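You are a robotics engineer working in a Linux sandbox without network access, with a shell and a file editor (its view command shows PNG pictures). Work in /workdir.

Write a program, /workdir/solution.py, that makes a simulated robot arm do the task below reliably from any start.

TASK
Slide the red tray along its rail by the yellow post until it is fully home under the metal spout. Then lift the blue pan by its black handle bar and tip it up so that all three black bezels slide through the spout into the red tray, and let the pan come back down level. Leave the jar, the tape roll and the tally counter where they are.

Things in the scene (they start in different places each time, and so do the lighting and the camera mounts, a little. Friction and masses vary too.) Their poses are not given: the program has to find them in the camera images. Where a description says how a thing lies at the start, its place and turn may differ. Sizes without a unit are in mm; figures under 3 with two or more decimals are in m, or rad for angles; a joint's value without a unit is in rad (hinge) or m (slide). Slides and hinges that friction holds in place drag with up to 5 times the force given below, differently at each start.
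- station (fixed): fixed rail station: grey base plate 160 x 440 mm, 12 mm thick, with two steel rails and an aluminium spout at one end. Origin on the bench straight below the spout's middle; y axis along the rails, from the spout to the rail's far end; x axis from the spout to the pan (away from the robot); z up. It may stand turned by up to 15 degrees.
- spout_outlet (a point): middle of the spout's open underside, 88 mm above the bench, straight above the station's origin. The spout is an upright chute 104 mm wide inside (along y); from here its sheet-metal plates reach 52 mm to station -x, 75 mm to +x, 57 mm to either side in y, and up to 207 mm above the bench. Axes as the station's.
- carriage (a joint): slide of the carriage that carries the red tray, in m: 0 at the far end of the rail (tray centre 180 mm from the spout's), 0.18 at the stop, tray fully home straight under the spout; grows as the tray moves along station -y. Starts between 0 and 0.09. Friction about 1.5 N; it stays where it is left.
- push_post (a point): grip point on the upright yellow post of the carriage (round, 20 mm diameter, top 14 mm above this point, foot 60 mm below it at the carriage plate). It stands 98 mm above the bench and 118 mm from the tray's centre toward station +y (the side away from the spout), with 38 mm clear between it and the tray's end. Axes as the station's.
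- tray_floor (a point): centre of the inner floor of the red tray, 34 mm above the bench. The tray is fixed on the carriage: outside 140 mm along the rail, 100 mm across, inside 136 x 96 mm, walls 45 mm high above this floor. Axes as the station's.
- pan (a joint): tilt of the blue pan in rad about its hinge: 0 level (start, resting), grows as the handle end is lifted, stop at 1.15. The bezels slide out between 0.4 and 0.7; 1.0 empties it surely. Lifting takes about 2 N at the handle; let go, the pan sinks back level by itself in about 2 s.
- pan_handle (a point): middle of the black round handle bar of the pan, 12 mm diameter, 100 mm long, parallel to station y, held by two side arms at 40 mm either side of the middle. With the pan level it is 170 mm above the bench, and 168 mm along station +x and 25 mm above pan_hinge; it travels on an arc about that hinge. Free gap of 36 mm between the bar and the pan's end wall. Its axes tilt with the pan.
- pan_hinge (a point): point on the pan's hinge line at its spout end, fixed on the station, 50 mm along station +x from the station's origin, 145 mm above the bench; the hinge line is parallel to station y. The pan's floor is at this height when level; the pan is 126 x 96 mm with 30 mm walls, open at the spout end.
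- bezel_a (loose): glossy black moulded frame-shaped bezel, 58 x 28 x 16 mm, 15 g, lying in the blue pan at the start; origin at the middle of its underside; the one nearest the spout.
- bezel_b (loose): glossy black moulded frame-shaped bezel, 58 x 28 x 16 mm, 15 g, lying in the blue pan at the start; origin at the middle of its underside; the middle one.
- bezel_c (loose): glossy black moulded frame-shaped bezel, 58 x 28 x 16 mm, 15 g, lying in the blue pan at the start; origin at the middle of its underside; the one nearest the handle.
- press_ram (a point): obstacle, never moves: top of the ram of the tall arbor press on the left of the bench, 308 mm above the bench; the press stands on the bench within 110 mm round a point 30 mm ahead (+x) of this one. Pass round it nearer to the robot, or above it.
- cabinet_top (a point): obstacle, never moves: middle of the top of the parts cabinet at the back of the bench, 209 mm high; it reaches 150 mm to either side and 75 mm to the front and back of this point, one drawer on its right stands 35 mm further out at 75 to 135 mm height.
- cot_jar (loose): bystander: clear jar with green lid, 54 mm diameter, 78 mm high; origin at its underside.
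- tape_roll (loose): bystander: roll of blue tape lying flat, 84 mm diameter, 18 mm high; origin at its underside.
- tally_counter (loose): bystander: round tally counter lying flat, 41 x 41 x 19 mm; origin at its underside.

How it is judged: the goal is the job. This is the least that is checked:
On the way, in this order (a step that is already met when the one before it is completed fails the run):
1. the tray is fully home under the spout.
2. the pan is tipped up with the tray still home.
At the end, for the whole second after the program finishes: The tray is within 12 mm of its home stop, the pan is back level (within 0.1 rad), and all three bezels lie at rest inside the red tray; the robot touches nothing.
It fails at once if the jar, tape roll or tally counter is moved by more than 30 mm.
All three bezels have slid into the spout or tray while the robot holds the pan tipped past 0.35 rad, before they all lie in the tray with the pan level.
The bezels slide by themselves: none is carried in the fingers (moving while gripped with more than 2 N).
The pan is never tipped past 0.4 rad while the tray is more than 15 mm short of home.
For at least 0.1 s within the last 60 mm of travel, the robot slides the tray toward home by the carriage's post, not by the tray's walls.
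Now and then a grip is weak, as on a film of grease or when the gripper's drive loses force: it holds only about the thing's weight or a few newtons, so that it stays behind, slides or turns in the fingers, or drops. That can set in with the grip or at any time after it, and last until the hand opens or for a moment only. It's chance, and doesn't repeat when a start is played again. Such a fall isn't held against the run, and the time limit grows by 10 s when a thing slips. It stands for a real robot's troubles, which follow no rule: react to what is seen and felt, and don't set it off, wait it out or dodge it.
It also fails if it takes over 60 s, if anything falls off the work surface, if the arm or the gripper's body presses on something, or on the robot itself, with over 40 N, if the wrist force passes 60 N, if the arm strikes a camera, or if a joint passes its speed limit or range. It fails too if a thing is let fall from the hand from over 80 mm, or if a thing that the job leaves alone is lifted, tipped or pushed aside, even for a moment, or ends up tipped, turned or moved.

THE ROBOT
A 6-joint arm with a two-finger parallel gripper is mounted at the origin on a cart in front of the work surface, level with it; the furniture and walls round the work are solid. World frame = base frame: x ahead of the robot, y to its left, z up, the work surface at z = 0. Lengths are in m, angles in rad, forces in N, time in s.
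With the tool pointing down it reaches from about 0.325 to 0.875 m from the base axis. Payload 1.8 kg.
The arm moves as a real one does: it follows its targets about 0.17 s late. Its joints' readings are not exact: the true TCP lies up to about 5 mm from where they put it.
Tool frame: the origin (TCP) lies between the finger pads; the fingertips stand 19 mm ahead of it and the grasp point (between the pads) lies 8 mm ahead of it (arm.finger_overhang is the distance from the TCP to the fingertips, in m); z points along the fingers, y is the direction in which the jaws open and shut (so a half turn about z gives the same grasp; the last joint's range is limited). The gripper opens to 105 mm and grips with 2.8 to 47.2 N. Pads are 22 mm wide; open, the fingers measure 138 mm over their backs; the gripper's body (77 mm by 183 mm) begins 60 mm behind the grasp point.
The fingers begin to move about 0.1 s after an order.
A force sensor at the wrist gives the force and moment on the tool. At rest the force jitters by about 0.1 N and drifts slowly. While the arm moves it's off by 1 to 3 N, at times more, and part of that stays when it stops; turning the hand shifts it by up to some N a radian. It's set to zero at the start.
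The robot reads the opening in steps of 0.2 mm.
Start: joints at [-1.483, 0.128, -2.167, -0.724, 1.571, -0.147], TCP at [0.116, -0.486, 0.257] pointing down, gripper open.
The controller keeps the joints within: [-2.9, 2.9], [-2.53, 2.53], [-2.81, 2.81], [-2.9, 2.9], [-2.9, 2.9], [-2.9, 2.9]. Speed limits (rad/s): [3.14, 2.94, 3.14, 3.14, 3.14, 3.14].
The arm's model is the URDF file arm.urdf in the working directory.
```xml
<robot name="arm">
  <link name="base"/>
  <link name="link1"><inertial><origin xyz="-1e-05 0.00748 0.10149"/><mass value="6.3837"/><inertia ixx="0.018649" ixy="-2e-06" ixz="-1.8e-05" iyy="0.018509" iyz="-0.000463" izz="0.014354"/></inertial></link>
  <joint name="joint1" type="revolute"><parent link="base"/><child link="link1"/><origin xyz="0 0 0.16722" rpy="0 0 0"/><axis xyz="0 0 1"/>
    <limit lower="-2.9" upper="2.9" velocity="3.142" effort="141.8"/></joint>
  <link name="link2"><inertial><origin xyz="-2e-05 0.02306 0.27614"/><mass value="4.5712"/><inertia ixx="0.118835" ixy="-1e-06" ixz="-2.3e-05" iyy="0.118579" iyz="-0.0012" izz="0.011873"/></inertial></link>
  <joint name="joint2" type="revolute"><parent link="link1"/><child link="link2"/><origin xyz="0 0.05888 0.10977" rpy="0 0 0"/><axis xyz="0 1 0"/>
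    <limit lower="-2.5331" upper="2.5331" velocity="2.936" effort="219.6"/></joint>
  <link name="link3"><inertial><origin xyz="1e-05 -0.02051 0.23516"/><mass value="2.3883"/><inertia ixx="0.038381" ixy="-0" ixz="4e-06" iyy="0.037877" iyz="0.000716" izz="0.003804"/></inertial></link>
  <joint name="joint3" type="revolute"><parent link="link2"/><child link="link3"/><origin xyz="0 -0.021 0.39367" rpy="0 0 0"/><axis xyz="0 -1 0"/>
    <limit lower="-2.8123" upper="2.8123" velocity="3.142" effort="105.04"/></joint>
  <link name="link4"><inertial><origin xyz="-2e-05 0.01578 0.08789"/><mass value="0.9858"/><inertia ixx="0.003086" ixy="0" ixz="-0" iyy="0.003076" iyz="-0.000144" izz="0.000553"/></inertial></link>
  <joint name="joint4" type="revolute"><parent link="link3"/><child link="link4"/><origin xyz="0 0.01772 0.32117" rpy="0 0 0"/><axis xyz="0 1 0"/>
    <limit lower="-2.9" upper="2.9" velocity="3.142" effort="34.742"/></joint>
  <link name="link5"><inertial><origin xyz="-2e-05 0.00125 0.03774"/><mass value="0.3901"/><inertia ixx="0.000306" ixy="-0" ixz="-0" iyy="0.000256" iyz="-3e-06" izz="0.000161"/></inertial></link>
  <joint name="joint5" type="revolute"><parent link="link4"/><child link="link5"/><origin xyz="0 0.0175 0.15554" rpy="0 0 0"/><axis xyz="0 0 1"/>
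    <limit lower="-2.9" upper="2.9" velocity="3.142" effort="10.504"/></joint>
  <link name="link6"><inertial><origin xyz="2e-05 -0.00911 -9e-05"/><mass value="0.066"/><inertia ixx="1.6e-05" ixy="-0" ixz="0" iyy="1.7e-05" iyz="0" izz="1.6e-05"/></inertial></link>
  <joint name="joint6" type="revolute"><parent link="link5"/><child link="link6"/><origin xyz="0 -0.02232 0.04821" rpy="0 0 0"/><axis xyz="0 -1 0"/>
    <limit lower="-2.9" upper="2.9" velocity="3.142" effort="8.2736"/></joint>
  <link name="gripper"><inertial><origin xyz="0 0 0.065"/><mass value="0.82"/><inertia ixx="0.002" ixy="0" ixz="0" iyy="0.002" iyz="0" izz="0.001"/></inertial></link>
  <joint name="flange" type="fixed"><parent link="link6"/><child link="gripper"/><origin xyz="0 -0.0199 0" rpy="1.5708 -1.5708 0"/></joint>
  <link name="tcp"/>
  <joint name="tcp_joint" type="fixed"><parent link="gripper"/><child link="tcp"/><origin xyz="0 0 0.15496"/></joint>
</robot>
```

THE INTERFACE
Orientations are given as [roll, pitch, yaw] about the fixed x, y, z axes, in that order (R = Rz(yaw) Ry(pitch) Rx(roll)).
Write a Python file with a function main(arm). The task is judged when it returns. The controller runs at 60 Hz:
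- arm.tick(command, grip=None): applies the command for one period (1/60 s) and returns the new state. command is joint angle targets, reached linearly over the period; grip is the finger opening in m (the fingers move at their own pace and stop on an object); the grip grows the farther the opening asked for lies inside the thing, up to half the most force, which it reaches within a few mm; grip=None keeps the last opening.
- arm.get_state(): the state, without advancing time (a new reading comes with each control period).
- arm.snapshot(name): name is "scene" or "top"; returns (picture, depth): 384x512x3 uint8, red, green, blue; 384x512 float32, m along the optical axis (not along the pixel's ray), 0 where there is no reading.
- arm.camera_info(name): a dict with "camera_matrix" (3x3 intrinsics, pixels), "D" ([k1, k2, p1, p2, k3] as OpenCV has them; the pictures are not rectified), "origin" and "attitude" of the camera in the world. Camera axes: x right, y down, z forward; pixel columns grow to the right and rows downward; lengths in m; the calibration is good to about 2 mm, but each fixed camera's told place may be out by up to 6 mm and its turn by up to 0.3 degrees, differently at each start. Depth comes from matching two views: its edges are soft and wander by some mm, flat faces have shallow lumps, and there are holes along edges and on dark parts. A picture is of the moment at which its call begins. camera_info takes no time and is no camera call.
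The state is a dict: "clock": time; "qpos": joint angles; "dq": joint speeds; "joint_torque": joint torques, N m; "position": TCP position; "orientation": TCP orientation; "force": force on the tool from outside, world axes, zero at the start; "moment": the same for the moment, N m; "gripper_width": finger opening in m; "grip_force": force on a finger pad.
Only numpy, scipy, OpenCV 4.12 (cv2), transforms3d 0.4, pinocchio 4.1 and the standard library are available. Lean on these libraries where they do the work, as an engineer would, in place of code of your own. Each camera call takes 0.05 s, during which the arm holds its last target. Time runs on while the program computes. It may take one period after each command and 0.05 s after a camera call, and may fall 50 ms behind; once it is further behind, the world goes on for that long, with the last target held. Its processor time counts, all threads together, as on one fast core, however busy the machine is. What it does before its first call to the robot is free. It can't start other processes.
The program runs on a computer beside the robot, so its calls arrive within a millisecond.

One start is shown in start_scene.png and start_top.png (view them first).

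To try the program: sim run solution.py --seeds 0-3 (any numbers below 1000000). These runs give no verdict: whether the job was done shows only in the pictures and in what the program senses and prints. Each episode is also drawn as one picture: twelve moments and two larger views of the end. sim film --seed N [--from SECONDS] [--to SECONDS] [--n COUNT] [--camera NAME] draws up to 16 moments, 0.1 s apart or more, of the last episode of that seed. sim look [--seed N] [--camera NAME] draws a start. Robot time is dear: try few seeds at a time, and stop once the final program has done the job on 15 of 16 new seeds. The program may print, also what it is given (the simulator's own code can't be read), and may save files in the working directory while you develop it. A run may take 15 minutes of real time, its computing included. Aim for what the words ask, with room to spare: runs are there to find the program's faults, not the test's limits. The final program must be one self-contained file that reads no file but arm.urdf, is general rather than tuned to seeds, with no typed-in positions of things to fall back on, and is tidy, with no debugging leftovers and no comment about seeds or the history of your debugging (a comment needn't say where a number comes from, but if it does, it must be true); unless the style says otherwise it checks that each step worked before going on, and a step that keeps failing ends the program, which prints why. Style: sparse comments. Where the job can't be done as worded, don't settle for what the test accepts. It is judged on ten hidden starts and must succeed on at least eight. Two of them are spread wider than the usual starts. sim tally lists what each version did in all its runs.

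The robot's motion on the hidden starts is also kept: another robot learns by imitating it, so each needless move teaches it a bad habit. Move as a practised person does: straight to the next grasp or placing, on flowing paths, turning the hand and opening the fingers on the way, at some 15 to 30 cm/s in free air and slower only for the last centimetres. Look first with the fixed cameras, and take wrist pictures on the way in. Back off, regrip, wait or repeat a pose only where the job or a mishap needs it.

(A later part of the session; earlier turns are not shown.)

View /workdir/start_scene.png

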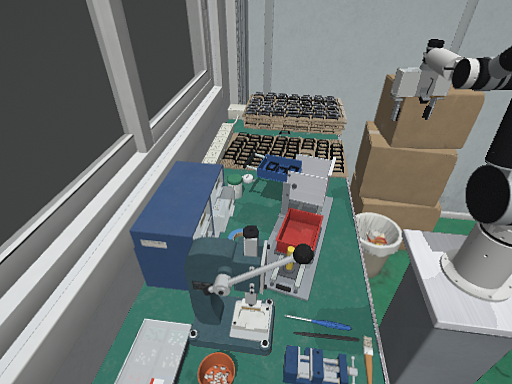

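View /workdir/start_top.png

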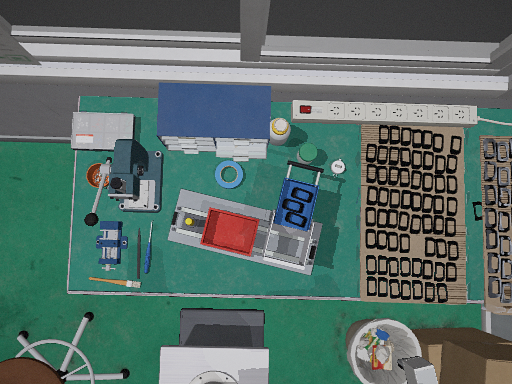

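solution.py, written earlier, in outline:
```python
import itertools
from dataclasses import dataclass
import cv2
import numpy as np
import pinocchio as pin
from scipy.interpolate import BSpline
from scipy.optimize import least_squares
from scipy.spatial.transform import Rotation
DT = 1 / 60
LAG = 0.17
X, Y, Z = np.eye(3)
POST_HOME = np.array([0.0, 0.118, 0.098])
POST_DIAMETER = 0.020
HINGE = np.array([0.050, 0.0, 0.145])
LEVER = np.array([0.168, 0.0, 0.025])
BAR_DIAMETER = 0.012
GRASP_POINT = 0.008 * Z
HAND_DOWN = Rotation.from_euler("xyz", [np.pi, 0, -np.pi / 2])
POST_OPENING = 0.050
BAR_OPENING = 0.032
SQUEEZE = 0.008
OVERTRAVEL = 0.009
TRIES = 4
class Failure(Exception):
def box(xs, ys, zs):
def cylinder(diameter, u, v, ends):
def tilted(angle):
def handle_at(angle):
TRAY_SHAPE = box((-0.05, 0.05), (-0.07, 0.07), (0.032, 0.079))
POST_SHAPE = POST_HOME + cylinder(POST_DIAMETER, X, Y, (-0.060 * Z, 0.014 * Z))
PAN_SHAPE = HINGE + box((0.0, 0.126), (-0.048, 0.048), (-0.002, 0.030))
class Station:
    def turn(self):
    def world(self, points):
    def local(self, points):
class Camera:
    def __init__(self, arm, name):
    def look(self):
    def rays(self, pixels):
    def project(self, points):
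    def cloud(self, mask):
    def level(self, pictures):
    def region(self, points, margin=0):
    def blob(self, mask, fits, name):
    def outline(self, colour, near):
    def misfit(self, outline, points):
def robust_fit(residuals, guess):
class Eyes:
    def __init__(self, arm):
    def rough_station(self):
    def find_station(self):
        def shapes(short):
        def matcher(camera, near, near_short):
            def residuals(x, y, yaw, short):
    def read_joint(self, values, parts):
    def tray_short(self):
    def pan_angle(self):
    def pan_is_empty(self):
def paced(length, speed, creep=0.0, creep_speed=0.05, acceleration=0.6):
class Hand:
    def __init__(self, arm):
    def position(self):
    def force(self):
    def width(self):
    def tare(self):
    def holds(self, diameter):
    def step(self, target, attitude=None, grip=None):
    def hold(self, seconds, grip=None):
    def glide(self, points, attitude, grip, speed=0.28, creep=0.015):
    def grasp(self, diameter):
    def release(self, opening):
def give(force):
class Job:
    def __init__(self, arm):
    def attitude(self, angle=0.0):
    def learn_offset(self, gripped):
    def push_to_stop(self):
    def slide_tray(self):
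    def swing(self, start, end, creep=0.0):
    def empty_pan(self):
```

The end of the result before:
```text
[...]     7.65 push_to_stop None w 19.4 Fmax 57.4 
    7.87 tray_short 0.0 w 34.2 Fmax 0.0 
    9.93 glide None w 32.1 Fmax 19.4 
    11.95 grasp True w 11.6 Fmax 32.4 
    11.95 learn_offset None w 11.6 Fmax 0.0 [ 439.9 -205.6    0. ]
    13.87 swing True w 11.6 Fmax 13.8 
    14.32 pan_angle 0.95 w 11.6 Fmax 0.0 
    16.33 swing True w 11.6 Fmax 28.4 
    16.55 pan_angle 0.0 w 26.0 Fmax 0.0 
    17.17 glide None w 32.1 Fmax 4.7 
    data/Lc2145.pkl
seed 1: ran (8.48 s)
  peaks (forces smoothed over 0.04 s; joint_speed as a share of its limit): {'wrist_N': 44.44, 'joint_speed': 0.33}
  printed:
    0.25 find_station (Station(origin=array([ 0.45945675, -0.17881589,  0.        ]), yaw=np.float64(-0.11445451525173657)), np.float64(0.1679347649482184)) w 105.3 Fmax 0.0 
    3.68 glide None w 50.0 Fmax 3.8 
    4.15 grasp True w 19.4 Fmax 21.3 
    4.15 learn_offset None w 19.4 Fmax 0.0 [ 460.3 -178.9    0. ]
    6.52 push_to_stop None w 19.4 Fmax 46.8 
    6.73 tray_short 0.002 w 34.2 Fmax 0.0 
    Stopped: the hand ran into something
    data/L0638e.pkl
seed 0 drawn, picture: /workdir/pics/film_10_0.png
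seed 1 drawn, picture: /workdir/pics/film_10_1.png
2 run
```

```bash
cd /workdir; cat > lg.py <<'E'
import sys,pickle,numpy as np,pinocchio as pin
from scipy.spatial.transform import Rotation as R
np.set_printoptions(precision=1,suppress=True,linewidth=200,floatmode='fixed')
L,S,I=pickle.load(open('data/L%s.pkl'%sys.argv[1],'rb'))
import solution as so
class A:
    k=-1
    def camera_info(s,n): return I[n]
    def snapshot(s,n): s.k+=1;return S[s.k][2]
st,_=so.Eyes(A()).find_station()
m=pin.buildModelFromUrdf('arm.urdf');d=m.createData()
for q,g,s in [l for l in L if float(sys.argv[2])<=l[2]['clock']<=float(sys.argv[3])][::int(sys.argv[4])]:
    pin.framesForwardKinematics(m,d,q);c=d.oMf[m.getFrameId('tcp')].act(so.GRASP_POINT)
    r=R.from_euler('xyz',s['orientation']);p=s['position']+r.apply(so.GRASP_POINT)
    print('%.2f'%s['clock'],st.local(c)*1e3,st.local(p)*1e3,'F',st.turn.inv().apply(s['force']),'tool',r.inv().apply(s['force'])[1:],'M',st.turn.inv().apply(s['moment'])*10,'w %.1f g %.1f'%(s['gripper_width']*1e3,s['grip_force']))
E
python lg.py c2145 3.3 4.8 2; python lg.py c2145 4.8 12 5; echo; python lg.py 0638e 3.6 8 4
```

View /workdir/pics/film_10_0.png

```text
3.30 [ -0.0 243.3 102.9] [ -6.0 241.8 116.4] F [ 3.5 -0.8 -0.7] tool [-3.5  0.6] M [-0.2 -1.0  0.1] w 50.0 g 0.0
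3.33 [ -0.0 243.3 101.0] [ -5.4 242.1 113.8] F [ 3.7 -0.8 -0.7] tool [-3.7  0.6] M [-0.2 -1.1  0.0] w 50.0 g 0.0
3.37 [ -0.0 243.3  99.6] [ -4.9 242.4 111.5] F [ 3.3 -1.4 -0.2] tool [-3.3  0.2] M [-0.3 -1.1  0.0] w 50.0 g 0.0
3.40 [ -0.0 243.3  98.7] [ -4.3 242.6 109.4] F [ 3.0 -1.0  0.5] tool [-2.9 -0.5] M [-0.2 -1.0  0.1] w 50.0 g 0.0
3.43 [ -0.0 243.3  98.3] [ -3.9 242.8 107.3] F [ 3.2 -0.5  0.6] tool [-3.2 -0.6] M [-0.2 -1.1  0.0] w 50.0 g 0.0
3.47 [ -0.0 243.3  98.0] [ -3.6 242.9 105.2] F [ 2.6 -0.4 -0.2] tool [-2.6  0.1] M [-0.3 -0.7  0.1] w 50.0 g 0.0
3.50 [ -0.0 243.3  98.0] [ -3.1 242.9 103.4] F [ 3.4 -0.1 -0.6] tool [-3.4  0.6] M [-0.2 -1.0  0.0] w 50.0 g 0.0
3.53 [ -0.0 243.3  98.0] [ -2.6 243.0 101.9] F [ 3.7 -0.2 -0.9] tool [-3.7  0.9] M [-0.2 -1.0  0.0] w 50.0 g 0.0
3.57 [ -0.0 243.3  98.0] [ -2.2 243.1 100.7] F [ 3.4 -1.1 -0.3] tool [-3.4  0.3] M [-0.3 -1.0  0.1] w 50.0 g 0.0
3.60 [ -0.0 243.3  98.0] [ -1.8 243.1  99.8] F [ 3.0 -0.5 -0.8] tool [-3.0  0.8] M [-0.4 -0.9 -0.1] w 49.4 g 0.0
3.63 [ -0.0 243.3  98.0] [ -1.5 243.1  99.2] F [ 3.1 -0.9 -1.0] tool [-3.1  1.0] M [-0.3 -1.0  0.1] w 45.8 g 0.0
3.67 [ -0.0 243.3  98.0] [ -1.3 243.2  98.9] F [ 3.3 -0.7 -0.4] tool [-3.3  0.4] M [-0.3 -1.0  0.1] w 40.9 g 0.0
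3.70 [ -0.0 243.3  98.0] [ -1.0 243.2  98.8] F [ 3.3 -0.7 -0.1] tool [-3.3  0.1] M [-0.3 -1.0  0.1] w 35.2 g 0.0
3.73 [ -0.0 243.3  98.0] [ -0.7 243.3  98.9] F [ 3.3 -0.6 -0.2] tool [-3.3  0.2] M [-0.3 -1.0  0.0] w 29.3 g 0.0
3.77 [ -0.0 243.3  98.0] [ -0.5 243.3  98.9] F [ 3.3 -0.7 -0.1] tool [-3.3  0.1] M [-0.3 -0.8 -0.1] w 23.2 g 0.1
3.80 [ -0.3 243.3  98.0] [ -1.3 243.4  98.5] F [-42.3  -4.9  26.3] tool [ 42.3 -26.3] M [-8.9 86.1 -1.0] w 19.6 g 23.9
3.83 [ -1.0 243.3  98.0] [ -1.4 243.6  98.5] F [-40.7  -4.9  26.0] tool [ 40.7 -26.0] M [-9.0 83.6 -0.8] w 19.6 g 23.7
3.87 [ -1.7 243.3  98.0] [ -1.4 243.8  98.5] F [-39.6  -5.0  26.0] tool [ 39.7 -26.0] M [-9.1 81.5 -0.8] w 19.6 g 23.7
3.90 [ -2.3 243.3  98.0] [ -1.5 243.9  98.5] F [-38.4  -5.5  25.7] tool [ 38.4 -25.6] M [-9.6 78.6 -0.9] w 19.6 g 23.7
3.93 [ -3.0 243.3  98.0] [ -1.5 244.0  98.5] F [-37.9  -5.3  25.2] tool [ 37.9 -25.2] M [-9.6 76.9 -0.8] w 19.6 g 23.7
3.97 [ -3.7 243.3  98.0] [ -1.5 244.0  98.5] F [-33.5  -5.1  25.5] tool [ 33.6 -25.4] M [-9.3 69.0 -0.7] w 19.6 g 23.7
4.00 [ -4.3 243.3  98.0] [ -1.6 244.0  98.5] F [-28.7  -4.8  25.2] tool [ 28.7 -25.1] M [-9.1 59.8 -0.6] w 19.6 g 23.7
4.03 [ -5.0 243.3  98.0] [ -1.7 244.0  98.5] F [-25.5  -4.6  21.4] tool [ 25.5 -21.4] M [-8.5 53.9 -0.5] w 19.6 g 23.7
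4.07 [ -5.7 243.3  98.0] [ -1.8 244.0  98.6] F [-18.9  -3.9  16.5] tool [ 18.9 -16.5] M [-6.9 42.4 -0.2] w 19.4 g 23.7
4.10 [ -6.3 243.3  98.0] [ -1.8 243.9  98.7] F [-12.6  -3.2  10.3] tool [ 12.6 -10.3] M [-5.3 30.8  0.0] w 19.4 g 23.7
4.13 [ -6.7 243.3  98.0] [ -1.9 243.9  98.7] F [-6.0 -2.8  4.6] tool [ 6.0 -4.6] M [-3.6 19.2  0.3] w 19.4 g 23.7
4.17 [ -6.9 243.3  98.0] [ -2.0 243.9  98.8] F [-0.1 -1.7 -1.1] tool [0.1 1.1] M [-2.1  8.3  0.5] w 19.4 g 23.7
4.20 [ -6.9 243.3  98.0] [ -2.1 243.9  98.9] F [ 5.5 -0.8 -6.0] tool [-5.5  6.0] M [-0.6 -1.5  0.6] w 19.4 g 23.7
4.23 [ -6.8 243.3  98.0] [ -2.2 243.9  98.9] F [ 11.0  -0.2 -10.8] tool [-10.9  10.8] M [  0.7 -11.0   0.8] w 19.4 g 23.6
4.27 [ -6.6 243.3  98.0] [ -2.3 243.8  99.0] F [ 17.2   0.7 -15.9] tool [-17.1  16.0] M [  2.5 -22.1   1.1] w 19.4 g 23.6
4.30 [ -6.1 243.3  98.0] [ -2.3 243.8  99.0] F [ 21.0   1.3 -19.8] tool [-20.9  19.9] M [  3.4 -29.0   1.2] w 19.4 g 23.6
4.33 [ -5.6 243.3  98.0] [ -2.3 243.8  99.0] F [ 21.7   1.4 -21.1] tool [-21.5  21.2] M [  3.7 -30.3   1.2] w 19.4 g 23.6
4.37 [ -5.0 243.3  98.0] [ -2.3 243.8  99.0] F [ 21.7   1.4 -21.1] tool [-21.5  21.3] M [  3.6 -30.2   1.2] w 19.4 g 23.6
4.40 [ -4.5 243.3  98.0] [ -2.3 243.8  99.1] F [ 21.6   1.4 -21.0] tool [-21.5  21.1] M [  3.7 -30.1   1.2] w 19.4 g 23.6
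4.43 [ -3.9 243.3  98.0] [ -2.3 243.8  99.0] F [ 21.6   1.4 -21.1] tool [-21.5  21.2] M [  3.7 -30.1   1.2] w 19.4 g 23.6
4.47 [ -3.4 243.3  98.0] [ -2.3 243.8  99.0] F [ 21.6   1.4 -21.2] tool [-21.5  21.3] M [  3.6 -30.2   1.2] w 19.4 g 23.6
4.50 [ -2.8 243.3  98.0] [ -2.3 243.8  99.0] F [ 21.7   1.4 -21.1] tool [-21.6  21.2] M [  3.5 -30.1   1.2] w 19.4 g 23.6
4.53 [ -2.3 243.3  98.0] [ -2.3 243.8  99.0] F [ 21.6   1.4 -21.3] tool [-21.5  21.4] M [  3.6 -30.2   1.1] w 19.4 g 23.6
4.57 [ -1.7 243.3  98.0] [ -2.3 243.8  99.0] F [ 21.7   1.3 -21.1] tool [-21.6  21.2] M [  3.6 -30.1   1.1] w 19.4 g 23.6
4.60 [ -1.2 243.3  98.0] [ -2.3 243.8  99.0] F [ 21.7   1.4 -21.1] tool [-21.6  21.2] M [  3.7 -30.0   1.2] w 19.4 g 23.6
4.63 [ -0.6 243.3  98.0] [ -2.3 243.8  99.0] F [ 21.4   1.4 -21.1] tool [-21.3  21.2] M [  3.5 -29.8   1.2] w 19.4 g 23.6
4.67 [ -0.1 243.3  98.0] [ -2.2 243.8  99.1] F [ 15.1  -0.2 -21.6] tool [-15.0  21.6] M [  1.2 -18.0   0.9] w 19.4 g 23.6
4.70 [  0.2 243.3  98.0] [ -2.2 243.9  99.0] F [ 11.1  -0.5 -16.0] tool [-11.1  16.0] M [  0.3 -11.3   0.8] w 19.4 g 23.6
4.73 [  0.3 243.3  98.0] [ -2.1 243.9  98.9] F [ 4.3 -1.3 -8.2] tool [-4.3  8.3] M [-1.3  1.4  0.5] w 19.4 g 23.7
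4.77 [  0.3 243.3  98.0] [ -2.0 243.9  98.8] F [-1.6 -2.1 -2.0] tool [1.6 2.0] M [-2.7 11.5  0.4] w 19.4 g 23.7
4.80 [  0.2 243.3  98.0] [ -1.9 243.9  98.7] F [-6.2 -2.4  3.1] tool [ 6.2 -3.1] M [-3.8 19.9  0.1] w 19.4 g 23.7
4.80 [  0.2 243.3  98.0] [ -1.9 243.9  98.7] F [-6.2 -2.4  3.1] tool [ 6.2 -3.1] M [-3.8 19.9  0.1] w 19.4 g 23.7
4.88 [ -0.7 243.3  98.0] [ -1.8 243.9  98.7] F [-12.5  -3.1  10.1] tool [ 12.5 -10.1] M [-5.4 31.1 -0.0] w 19.4 g 23.7
4.97 [ -1.8 243.3  98.0] [ -1.8 243.9  98.7] F [-12.4  -3.1  10.2] tool [ 12.4 -10.2] M [-5.2 31.1  0.0] w 19.4 g 23.7
5.05 [ -3.0 243.3  98.0] [ -1.8 243.9  98.7] F [-12.5  -3.1  10.2] tool [ 12.5 -10.2] M [-5.3 30.9 -0.0] w 19.4 g 23.7
5.13 [ -4.1 243.3  98.0] [ -1.8 243.9  98.7] F [-12.5  -3.2  10.1] tool [ 12.5 -10.2] M [-5.3 31.2  0.0] w 19.4 g 23.7
5.22 [ -5.2 243.3  98.0] [ -1.8 243.9  98.7] F [-12.4  -3.2  10.2] tool [ 12.4 -10.2] M [-5.4 31.0 -0.0] w 19.4 g 23.7
5.30 [ -6.3 243.3  98.0] [ -1.9 243.9  98.7] F [-5.8 -1.8 10.3] tool [  5.8 -10.3] M [-2.9 19.1  0.2] w 19.4 g 23.7
5.38 [ -6.6 243.3  98.0] [ -2.1 243.9  98.8] F [ 2.7 -0.6  1.5] tool [-2.7 -1.5] M [-0.7  3.5  0.6] w 19.4 g 23.7
5.47 [ -6.4 243.3  98.0] [ -2.2 243.9  98.9] F [15.1  0.9 -8.3] tool [-15.0   8.3] M [  2.7 -18.9   1.0] w 19.4 g 23.7
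5.55 [ -5.3 243.3  98.0] [ -2.3 243.9  98.9] F [ 18.7   1.3 -11.9] tool [-18.6  12.0] M [  3.4 -24.8   1.1] w 19.4 g 23.7
5.63 [ -4.2 243.3  98.0] [ -2.3 243.8  98.9] F [ 18.6   1.3 -12.0] tool [-18.5  12.1] M [  3.4 -24.8   1.1] w 19.4 g 23.7
5.72 [ -3.1 242.8  98.0] [ -2.3 243.8  98.9] F [ 18.6   1.4 -12.2] tool [-18.5  12.3] M [  3.5 -24.8   1.1] w 19.4 g 23.7
5.80 [ -2.0 240.4  98.0] [ -2.3 243.9  98.9] F [ 18.5   1.4 -12.1] tool [-18.5  12.2] M [  3.5 -24.8   1.1] w 19.4 g 23.7
5.88 [ -0.8 235.1  98.0] [ -2.3 243.9  98.9] F [ 18.6   1.3 -12.0] tool [-18.5  12.1] M [  3.4 -24.7   1.1] w 19.4 g 23.7
5.97 [  0.2 227.0  98.0] [ -2.2 243.1  98.9] F [10.7  4.6 -5.7] tool [-10.7   5.8] M [ 9.0 -9.5  0.0] w 19.4 g 23.7
6.05 [ -0.2 216.3  98.0] [ -1.7 239.6  98.6] F [-25.8   4.9  18.2] tool [ 25.7 -18.2] M [ 8.6 55.9 -1.6] w 19.6 g 23.7
6.13 [ -1.9 203.9  98.0] [ -1.6 232.6  98.0] F [-33.9   4.6  43.3] tool [ 33.8 -43.3] M [ 8.5 69.4 -1.1] w 19.6 g 23.8
6.22 [ -3.5 191.4  98.0] [ -1.6 222.5  98.0] F [-28.0   3.3  38.4] tool [ 27.9 -38.5] M [ 8.7 59.6 -1.1] w 19.6 g 23.8
6.30 [ -5.2 178.9  98.0] [ -1.8 210.5  98.2] F [-15.4   3.7  24.7] tool [ 15.3 -24.7] M [ 9.1 34.6 -0.6] w 19.4 g 23.7
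6.38 [ -6.1 166.4  98.0] [ -2.0 197.8  98.3] F [-2.0  4.5 13.6] tool [  1.9 -13.5] M [ 9.4 11.9 -0.1] w 19.4 g 23.7
6.47 [ -6.2 154.0  98.0] [ -2.1 184.9  98.4] F [6.1 4.2 5.7] tool [-6.2 -5.7] M [ 9.5 -4.0  0.4] w 19.4 g 23.7
6.55 [ -6.0 142.4  98.0] [ -2.1 172.2  98.5] F [8.1 3.6 3.8] tool [-8.2 -3.7] M [ 9.6 -8.2  0.5] w 19.4 g 23.7
6.63 [ -5.7 133.4  98.0] [ -2.1 159.9  98.5] F [8.1 4.6 5.3] tool [-8.2 -5.2] M [ 9.3 -6.4  0.6] w 19.4 g 23.7
6.72 [ -5.5 127.2  98.0] [ -2.0 149.0  98.4] F [6.8 4.0 8.5] tool [-6.9 -8.4] M [ 8.9 -2.2  0.8] w 19.4 g 23.7
6.80 [ -5.4 123.7  98.0] [ -2.0 140.3  98.4] F [3.1 3.7 9.9] tool [-3.1 -9.8] M [8.4 2.6 0.6] w 19.4 g 23.7
6.88 [ -5.4 122.1  98.0] [ -2.0 134.2  98.4] F [ 2.7  4.2 12.2] tool [ -2.8 -12.1] M [8.1 4.4 0.8] w 19.4 g 23.7
6.97 [ -5.4 120.9  98.0] [ -1.9 130.5  98.4] F [ 1.8  3.8 11.7] tool [ -1.9 -11.7] M [7.9 5.2 0.7] w 19.4 g 23.7
7.05 [ -5.4 119.6  98.0] [ -1.9 128.3  98.4] F [ 1.8  3.7 11.9] tool [ -1.9 -11.9] M [8.0 5.4 0.7] w 19.4 g 23.8
7.13 [ -5.4 118.4  98.0] [ -1.9 126.7  98.4] F [ 1.2  4.3 12.3] tool [ -1.3 -12.3] M [8.1 5.6 0.6] w 19.4 g 23.8
7.22 [ -5.4 117.1  98.0] [ -1.9 125.4  98.4] F [ 1.3  4.5 11.9] tool [ -1.4 -11.8] M [8.1 5.8 0.6] w 19.4 g 23.8
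7.30 [ -5.4 115.9  98.0] [ -1.9 124.1  98.4] F [ 1.5  4.1 11.9] tool [ -1.6 -11.8] M [8.1 6.0 0.6] w 19.4 g 23.8
7.38 [ -5.4 114.6  98.0] [ -1.9 122.9  98.4] F [ 1.4  4.1 12.3] tool [ -1.5 -12.3] M [8.0 6.2 0.4] w 19.4 g 23.8
7.47 [ -5.4 113.4  98.0] [ -1.9 121.6  98.4] F [ 1.2  4.2 12.2] tool [ -1.3 -12.1] M [7.9 6.5 0.5] w 19.4 g 23.8
7.55 [ -5.4 112.1  98.0] [ -1.9 120.3  98.4] F [ 1.5  4.4 12.4] tool [ -1.6 -12.4] M [8.1 6.7 0.6] w 19.4 g 23.8
7.63 [ -5.4 110.9  98.0] [ -1.9 119.7  98.4] F [ 0.5 12.4 14.3] tool [ -0.7 -14.2] M [23.0  8.0  0.6] w 19.4 g 23.8
7.72 [ -5.5 110.6  98.0] [ -1.9 119.7  98.4] F [ 0.9 16.9 14.4] tool [ -1.1 -14.3] M [30.7  7.5  0.6] w 19.4 g 23.8
7.80 [ -5.5 110.6  98.0] [ -2.3 117.6  98.2] F [3.1 0.2 0.3] tool [-3.1 -0.3] M [-0.2 -0.9  0.0] w 23.6 g 0.0
7.93 [ -5.4 110.7  98.4] [ -3.5 114.9  97.5] F [3.2 0.3 0.2] tool [-3.2 -0.2] M [-0.2 -1.1  0.0] w 45.2 g 0.0
8.02 [ -5.4 111.1 101.3] [ -4.1 113.2  97.5] F [ 3.2 -0.9 -0.3] tool [-3.2  0.3] M [-0.3 -1.0  0.0] w 44.9 g 0.0
8.10 [ -5.0 112.2 108.3] [ -4.0 112.2  99.3] F [ 3.7 -0.3  0.3] tool [-3.7 -0.3] M [-0.2 -1.3  0.1] w 35.0 g 0.0
8.18 [ -4.0 113.7 119.4] [ -5.6 112.2 102.1] F [ 3.2 -0.2 -0.4] tool [-3.2  0.4] M [-0.5 -1.2 -0.0] w 32.5 g 0.0
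8.27 [ -1.3 115.6 134.4] [ -7.8 112.5 108.0] F [ 3.8 -0.5 -0.5] tool [-3.8  0.5] M [-0.3 -1.2 -0.0] w 32.1 g 0.0
8.35 [  4.4 117.4 153.1] [ -7.7 112.5 118.1] F [ 2.4 -1.9  0.1] tool [-2.4 -0.1] M [-0.1 -0.8  0.0] w 32.1 g 0.0
8.43 [ 14.7 118.1 173.2] [ -4.3 112.3 133.0] F [ 2.0 -1.9 -0.5] tool [-2.0  0.5] M [-0.4 -0.7 -0.1] w 32.1 g 0.0
8.52 [ 29.4 116.9 191.2] [  3.3 112.7 151.7] F [ 1.7  0.4 -0.2] tool [-1.7  0.1] M [-0.2 -0.7  0.1] w 32.1 g 0.0
8.60 [ 47.3 113.2 205.7] [ 15.0 112.6 171.9] F [ 3.6 -1.3 -0.7] tool [-3.6  0.7] M [-0.1 -0.8 -0.0] w 32.1 g 0.0
8.68 [ 66.9 107.1 216.7] [ 30.1 110.9 190.2] F [ 3.4 -1.5 -0.6] tool [-3.5  0.6] M [-0.3 -0.8  0.0] w 32.1 g 0.0
8.77 [ 86.9  98.5 225.0] [ 47.4 108.6 205.1] F [ 4.9 -0.2 -0.8] tool [-4.9  0.8] M [-0.3 -0.6  0.1] w 32.1 g 0.0
8.85 [106.6  87.6 231.2] [ 66.6 105.1 219.2] F [ 1.7  0.4 -0.8] tool [-1.7  0.8] M [ 0.2 -1.0  0.1] w 32.1 g 0.0
8.93 [125.7  75.1 235.6] [ 86.1  97.7 228.9] F [ 1.1 -0.7  1.2] tool [-1.1 -1.2] M [ 0.0 -0.9 -0.0] w 32.1 g 0.0
9.02 [144.3  61.2 238.3] [105.3  87.4 234.9] F [ 3.1 -0.6  1.0] tool [-3.1 -1.0] M [-0.1 -0.9  0.0] w 32.1 g 0.0
9.10 [162.4  46.5 239.2] [124.2  75.2 238.9] F [ 2.5 -1.1  0.1] tool [-2.5 -0.1] M [-0.1 -1.0  0.1] w 32.1 g 0.0
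9.18 [179.9  31.2 238.1] [142.8  61.6 241.5] F [ 3.7 -1.0  0.3] tool [-3.7 -0.3] M [-0.1 -1.1 -0.1] w 32.1 g 0.0
9.27 [196.5  15.9 233.4] [160.9  47.0 242.5] F [ 4.5 -0.5  0.2] tool [-4.5 -0.2] M [-0.0 -1.1 -0.0] w 32.1 g 0.0
9.35 [208.6   4.8 221.6] [178.5  31.9 241.2] F [ 4.1 -0.6  0.4] tool [-4.1 -0.3] M [-0.3 -1.3  0.1] w 32.1 g 0.0
9.43 [212.7   1.0 206.2] [193.9  18.1 235.2] F [ 4.1 -0.2  2.7] tool [-4.1 -2.7] M [-0.7 -1.7  0.1] w 32.1 g 0.0
9.52 [213.5   0.2 193.9] [201.7   9.1 220.6] F [ 2.9 -0.9 -0.7] tool [-2.9  0.6] M [-0.7 -1.2 -0.1] w 32.1 g 0.0
9.60 [213.7   0.1 185.6] [205.6   4.6 205.5] F [ 5.4 -1.5  1.3] tool [-5.4 -1.4] M [-0.5 -1.3  0.1] w 32.1 g 0.0
9.68 [213.8   0.0 179.5] [208.5   2.5 194.9] F [ 4.1 -0.9  0.1] tool [-4.1 -0.1] M [-0.4 -1.2 -0.0] w 32.1 g 0.0
9.77 [213.8   0.0 173.9] [211.4   1.4 188.0] F [ 3.1 -0.3  0.0] tool [-3.1 -0.0] M [-0.3 -1.0  0.1] w 32.1 g 0.0
9.85 [213.8   0.0 170.6] [213.7   0.7 182.8] F [ 3.3 -0.6  0.6] tool [-3.4 -0.6] M [-0.3 -1.2  0.1] w 32.1 g 0.0
9.93 [213.8  -0.0 170.0] [215.3   0.2 178.5] F [ 2.8 -0.4 -0.3] tool [-2.8  0.3] M [-0.3 -1.1 -0.0] w 32.1 g 0.0
10.02 [213.8   0.0 170.0] [215.9  -0.3 175.4] F [ 3.0 -0.4 -0.3] tool [-3.0  0.3] M [-0.3 -1.1 -0.0] w 32.1 g 0.0
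10.10 [213.8   0.0 170.0] [215.3  -0.2 173.0] F [ 3.6 -0.3  0.1] tool [-3.6 -0.0] M [-0.2 -1.1  0.1] w 25.5 g 0.0
10.18 [214.1  -0.0 170.0] [216.2  -0.2 173.5] F [32.2  1.9  3.1] tool [-32.3  -2.8] M [  3.3 -51.5   0.0] w 11.6 g 14.7
10.27 [214.8   0.0 170.0] [216.3  -0.3 173.5] F [12.9  4.1  0.1] tool [-12.9   0.0] M [  9.4 -19.7  -0.0] w 11.6 g 23.6
10.35 [215.5  -0.0 170.0] [216.4  -0.3 173.3] F [14.0  4.0  1.0] tool [-14.0  -0.8] M [  8.7 -20.9   0.0] w 11.6 g 23.6
10.43 [216.3  -0.0 170.0] [216.4  -0.3 172.8] F [19.0  3.6  1.5] tool [-19.0  -1.4] M [  7.6 -30.0   0.1] w 11.6 g 23.6
10.52 [217.6  -0.0 170.0] [216.5  -0.3 172.3] F [18.9  4.0  1.8] tool [-19.0  -1.6] M [  8.3 -29.9  -0.1] w 11.6 g 23.6
10.60 [218.0   0.0 170.0] [216.7  -0.4 171.9] F [-5.2  8.6 15.4] tool [  5.1 -15.4] M [17.0 15.7 -0.0] w 11.6 g 23.6
10.68 [217.1  -0.0 170.0] [216.8  -0.4 171.8] F [-12.8  10.0  20.1] tool [ 12.6 -20.2] M [19.6 29.8  0.0] w 11.6 g 23.6
10.77 [215.9  -0.0 170.0] [216.8  -0.4 171.8] F [-12.7  10.0  20.0] tool [ 12.5 -20.1] M [19.5 29.2 -0.1] w 11.6 g 23.6
10.85 [214.7   0.0 170.0] [216.8  -0.4 171.8] F [-12.6  10.0  19.9] tool [ 12.5 -20.0] M [19.6 29.2 -0.0] w 11.6 g 23.6
10.93 [213.5   0.0 170.0] [216.8  -0.4 171.8] F [-12.5   9.9  19.9] tool [ 12.4 -20.0] M [19.5 29.3  0.0] w 11.6 g 23.6
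11.02 [212.4   0.0 170.0] [216.7  -0.4 171.8] F [-9.9  9.4 20.8] tool [  9.8 -20.8] M [18.7 24.4 -0.1] w 11.6 g 23.6
11.10 [211.8   0.0 170.0] [216.7  -0.4 171.8] F [-3.5  8.0 23.1] tool [  3.3 -23.2] M [16.3 12.1 -0.0] w 11.6 g 23.6
11.18 [211.6  -0.0 170.0] [216.6  -0.3 171.9] F [ 7.3  6.1 15.3] tool [ -7.4 -15.2] M [12.4 -8.6 -0.0] w 11.6 g 23.6
11.27 [212.0   0.0 170.0] [216.5  -0.3 172.0] F [12.2  5.1 12.8] tool [-12.4 -12.7] M [ 10.8 -17.8   0.1] w 11.6 g 23.6
11.35 [212.6  -0.0 170.0] [216.5  -0.3 172.0] F [12.0  5.2 12.8] tool [-12.1 -12.6] M [ 10.7 -17.3  -0.0] w 11.6 g 23.6
11.43 [213.1  -0.0 170.0] [216.5  -0.3 172.0] F [12.0  5.3 12.8] tool [-12.1 -12.7] M [ 10.9 -17.3   0.0] w 11.6 g 23.6
11.52 [213.7   0.0 170.0] [216.5  -0.3 172.0] F [12.0  5.2 12.9] tool [-12.1 -12.7] M [ 10.8 -17.2   0.0] w 11.6 g 23.6
11.60 [214.2  -0.0 170.0] [216.5  -0.3 172.0] F [11.9  5.2 12.8] tool [-12.1 -12.7] M [ 10.9 -17.3  -0.0] w 11.6 g 23.6
11.68 [214.7  -0.0 170.0] [216.5  -0.3 172.0] F [12.0  5.3 12.9] tool [-12.2 -12.8] M [ 10.9 -17.3  -0.1] w 11.6 g 23.6
11.77 [215.3  -0.0 170.0] [216.5  -0.3 172.0] F [12.0  5.1 12.8] tool [-12.2 -12.6] M [ 10.8 -17.3  -0.1] w 11.6 g 23.6
11.85 [215.8  -0.0 170.0] [216.5  -0.3 172.0] F [ 9.7  5.4 12.3] tool [ -9.9 -12.2] M [ 11.6 -13.1   0.0] w 11.6 g 23.6
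11.93 [216.0   0.0 170.0] [216.6  -0.3 172.0] F [ 4.7  6.6 11.0] tool [ -4.8 -11.0] M [13.4 -3.1 -0.0] w 11.6 g 23.6

3.60 [ -0.0 285.9  98.8] [ -4.5 284.8 109.5] F [-1.3 -0.9 -1.0] tool [1.3 1.0] M [-0.1  0.1 -0.2] w 50.0 g 0.0
3.67 [ -0.0 285.9  98.0] [ -3.2 285.1 105.5] F [-1.9 -0.7 -0.6] tool [1.9 0.6] M [-0.1  0.2 -0.2] w 50.0 g 0.0
3.73 [  0.0 285.9  98.0] [ -2.2 285.4 102.2] F [-1.2 -0.5 -0.6] tool [1.2 0.6] M [ 0.0  0.1 -0.2] w 50.0 g 0.0
3.80 [  0.0 285.9  98.0] [ -1.6 285.5  99.9] F [-1.1 -0.7 -0.4] tool [1.1 0.4] M [-0.1  0.1 -0.2] w 49.4 g 0.0
3.87 [  0.0 285.9  98.0] [ -1.1 285.6  98.9] F [-1.7 -0.7 -0.6] tool [1.7 0.6] M [-0.2  0.1 -0.2] w 40.9 g 0.0
3.93 [  0.0 285.9  98.0] [ -0.6 285.7  98.8] F [-1.8 -0.7 -0.4] tool [1.8 0.4] M [-0.0  0.1 -0.2] w 29.3 g 0.0
4.00 [  0.3 285.9  98.0] [  0.3 285.8  99.1] F [ 14.1  -0.9 -14.7] tool [-14.0  14.7] M [  1.2 -26.4   0.2] w 19.4 g 23.6
4.07 [  0.7 285.9  98.0] [  0.4 285.8  99.0] F [ 2.0 -3.5 -0.8] tool [-2.0  0.8] M [-5.7 -4.1 -0.2] w 19.4 g 23.6
4.13 [  0.8 285.9  98.0] [  0.4 285.8  98.9] F [ 1.2 -3.7  1.1] tool [-1.2 -1.1] M [-5.6 -3.2 -0.2] w 19.4 g 23.6
4.20 [  0.8 285.8  98.0] [  0.5 285.9  99.0] F [-3.3 -4.8  1.0] tool [ 3.3 -1.0] M [-7.6  5.2 -0.4] w 19.4 g 23.6
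4.27 [  0.8 284.8  98.0] [  0.5 285.9  99.0] F [-3.3 -4.8  1.0] tool [ 3.3 -1.1] M [-7.5  5.1 -0.3] w 19.4 g 23.6
4.33 [  0.8 282.2  98.0] [  0.5 285.9  98.8] F [-6.0 -4.8  9.7] tool [ 6.0 -9.7] M [-8.0 10.0 -0.5] w 19.4 g 23.7
4.40 [  0.6 277.7  98.0] [  0.5 285.9  98.8] F [-7.2 -5.1 10.5] tool [  7.2 -10.5] M [-8.4 12.1 -0.5] w 19.4 g 23.7
4.47 [  0.3 271.5  98.0] [  0.6 285.8  98.9] F [-10.9  -1.3   8.8] tool [10.9 -8.9] M [-1.5 19.2 -1.2] w 19.4 g 23.7
4.53 [ -0.5 263.5  98.0] [  0.7 285.2  98.8] F [-23.2   7.5  15.6] tool [ 23.1 -15.6] M [13.6 42.8 -2.1] w 19.4 g 23.7
4.60 [ -1.8 254.0  98.0] [  0.7 281.2  98.7] F [-26.6   6.8  27.1] tool [ 26.5 -27.1] M [13.4 50.1 -2.5] w 19.4 g 23.7
4.67 [ -3.2 244.1  98.0] [  0.8 274.7  98.6] F [-29.3   6.6  35.9] tool [ 29.0 -36.0] M [13.5 55.6 -2.8] w 19.6 g 23.8
4.73 [ -4.5 234.1  98.0] [  0.6 266.3  98.7] F [-20.4   7.3  30.2] tool [ 20.1 -30.3] M [13.7 39.1 -2.6] w 19.4 g 23.8
4.80 [ -5.3 224.1  98.0] [  0.5 256.6  98.8] F [-9.0  6.9 18.1] tool [  8.8 -18.2] M [13.8 17.2 -2.3] w 19.4 g 23.8
4.87 [ -5.5 214.1  98.0] [  0.4 246.5  98.9] F [-0.6  7.4 10.3] tool [  0.4 -10.3] M [13.8  2.6 -1.9] w 19.4 g 23.8
4.93 [ -5.5 204.1  98.0] [  0.3 236.2  99.0] F [1.8 6.6 8.1] tool [-1.9 -8.0] M [13.8 -2.9 -1.7] w 19.4 g 23.8
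5.00 [ -5.4 194.1  98.0] [  0.3 226.0  99.0] F [1.6 6.1 9.4] tool [-1.8 -9.3] M [13.9 -3.0 -1.7] w 19.4 g 23.8
5.07 [ -5.3 184.1  98.0] [  0.3 215.8  99.0] F [ 0.4  6.5 10.1] tool [ -0.5 -10.1] M [13.9 -0.6 -1.6] w 19.4 g 23.8
5.13 [ -5.3 174.1  98.0] [  0.3 205.7  98.9] F [-0.0  7.0 12.2] tool [ -0.2 -12.2] M [13.8  2.5 -1.7] w 19.4 g 23.8
5.20 [ -5.3 164.1  98.0] [  0.3 195.6  98.9] F [-2.7  7.0 13.8] tool [  2.5 -13.8] M [13.8  5.6 -1.7] w 19.4 g 23.8
5.27 [ -5.3 154.1  98.0] [  0.3 185.5  98.9] F [-3.5  7.1 14.1] tool [  3.3 -14.1] M [13.8  8.4 -1.8] w 19.4 g 23.8
5.33 [ -5.4 144.7  98.0] [  0.3 175.4  98.9] F [-6.2  6.3 16.8] tool [  5.9 -16.8] M [13.7 11.2 -1.9] w 19.4 g 23.8
5.40 [ -5.6 136.8  98.0] [  0.3 165.5  98.9] F [-6.8  6.0 17.1] tool [  6.6 -17.1] M [13.5 13.1 -1.8] w 19.4 g 23.8
5.47 [ -5.7 130.7  98.0] [  0.3 156.0  98.9] F [-6.4  6.4 17.7] tool [  6.2 -17.7] M [13.2 12.7 -1.8] w 19.4 g 23.8
5.53 [ -5.9 126.3  98.0] [  0.3 147.7  98.9] F [-4.7  6.3 17.3] tool [  4.5 -17.3] M [12.9 10.9 -1.6] w 19.4 g 23.8
5.60 [ -5.9 123.7  98.0] [  0.3 140.8  98.9] F [-4.3  6.8 15.3] tool [  4.1 -15.3] M [12.5  8.7 -1.6] w 19.4 g 23.8
5.67 [ -6.0 122.4  98.0] [  0.3 135.6  98.9] F [-3.0  5.5 15.0] tool [  2.8 -15.0] M [12.3  7.2 -1.4] w 19.4 g 23.8
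5.73 [ -6.0 121.4  98.0] [  0.3 132.1  98.9] F [-3.1  6.5 15.0] tool [  2.9 -15.0] M [12.1  6.4 -1.4] w 19.4 g 23.8
5.80 [ -6.0 120.4  98.0] [  0.3 129.8  98.9] F [-2.4  5.8 14.7] tool [  2.2 -14.7] M [12.2  6.1 -1.3] w 19.4 g 23.8
5.87 [ -6.0 119.4  98.0] [  0.3 128.2  98.9] F [-2.4  5.9 14.8] tool [  2.2 -14.8] M [12.2  5.9 -1.4] w 19.4 g 23.8
5.93 [ -6.0 118.4  98.0] [  0.3 127.0  98.9] F [-2.7  6.2 14.7] tool [  2.5 -14.7] M [12.2  6.2 -1.4] w 19.4 g 23.8
6.00 [ -6.0 117.4  98.0] [  0.3 125.9  98.9] F [-3.4  5.6 15.2] tool [  3.2 -15.2] M [12.3  6.1 -1.6] w 19.4 g 23.8
6.07 [ -6.0 116.4  98.0] [  0.3 124.8  98.9] F [-2.4  5.8 15.4] tool [  2.2 -15.4] M [12.3  6.3 -1.5] w 19.4 g 23.8
6.13 [ -6.0 115.4  98.0] [  0.3 123.8  98.9] F [-2.5  6.4 14.8] tool [  2.3 -14.8] M [12.2  6.3 -1.5] w 19.4 g 23.8
6.20 [ -6.0 114.4  98.0] [  0.3 122.8  98.9] F [-2.9  6.4 14.9] tool [  2.7 -15.0] M [12.4  6.0 -1.6] w 19.4 g 23.8
6.27 [ -6.0 113.4  98.0] [  0.3 121.8  98.9] F [-2.6  6.2 14.9] tool [  2.4 -14.9] M [12.3  5.7 -1.6] w 19.4 g 23.8
6.33 [ -6.0 112.4  98.0] [  0.3 120.8  98.9] F [-2.5  6.2 14.1] tool [  2.3 -14.1] M [12.3  5.1 -1.5] w 19.4 g 23.8
6.40 [ -6.0 111.4  98.0] [  0.3 119.8  98.9] F [-1.9  6.4 14.5] tool [  1.7 -14.5] M [12.3  4.4 -1.6] w 19.4 g 23.8
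6.47 [ -6.0 110.4  98.0] [  0.3 118.8  98.9] F [-1.2  6.1 13.7] tool [  1.1 -13.7] M [12.3  3.5 -1.6] w 19.4 g 23.8
6.53 [ -6.0 109.7  98.0] [  0.3 118.3  98.9] F [-2.0 14.0 15.3] tool [  1.7 -15.3] M [26.7  4.9 -1.0] w 19.4 g 23.8
6.60 [ -6.0 109.7  98.0] [  0.3 118.3  98.9] F [-3.5 17.0 16.3] tool [  3.1 -16.2] M [32.1  7.6 -0.8] w 19.4 g 23.8
6.67 [ -6.0 109.7  98.0] [ -0.2 116.4  98.6] F [-1.9 -0.9  0.6] tool [ 1.9 -0.6] M [-0.1  0.4 -0.1] w 23.6 g 0.0
6.78 [ -5.9 109.7  98.2] [ -1.9 114.1  97.8] F [-2.0 -0.6 -0.1] tool [2.0 0.1] M [-0.2  0.1 -0.2] w 43.0 g 0.0
6.85 [ -5.8 110.0  99.7] [ -3.1 112.7  97.4] F [-1.6 -0.4 -0.6] tool [1.6 0.6] M [-0.2  0.2 -0.2] w 47.5 g 0.0
6.92 [ -5.4 110.6 103.6] [ -3.6 111.7  98.1] F [-1.8 -0.6 -0.1] tool [1.8 0.1] M [-0.1  0.1 -0.2] w 40.5 g 0.0
6.98 [ -4.6 111.6 110.1] [ -4.4 111.2  99.3] F [-1.2 -1.0 -0.3] tool [1.2 0.3] M [-0.3  0.0 -0.1] w 34.2 g 0.0
7.05 [ -3.1 113.0 119.2] [ -5.7 111.4 101.8] F [-0.7 -0.9 -0.9] tool [0.7 0.9] M [-0.2 -0.0 -0.2] w 32.5 g 0.0
```

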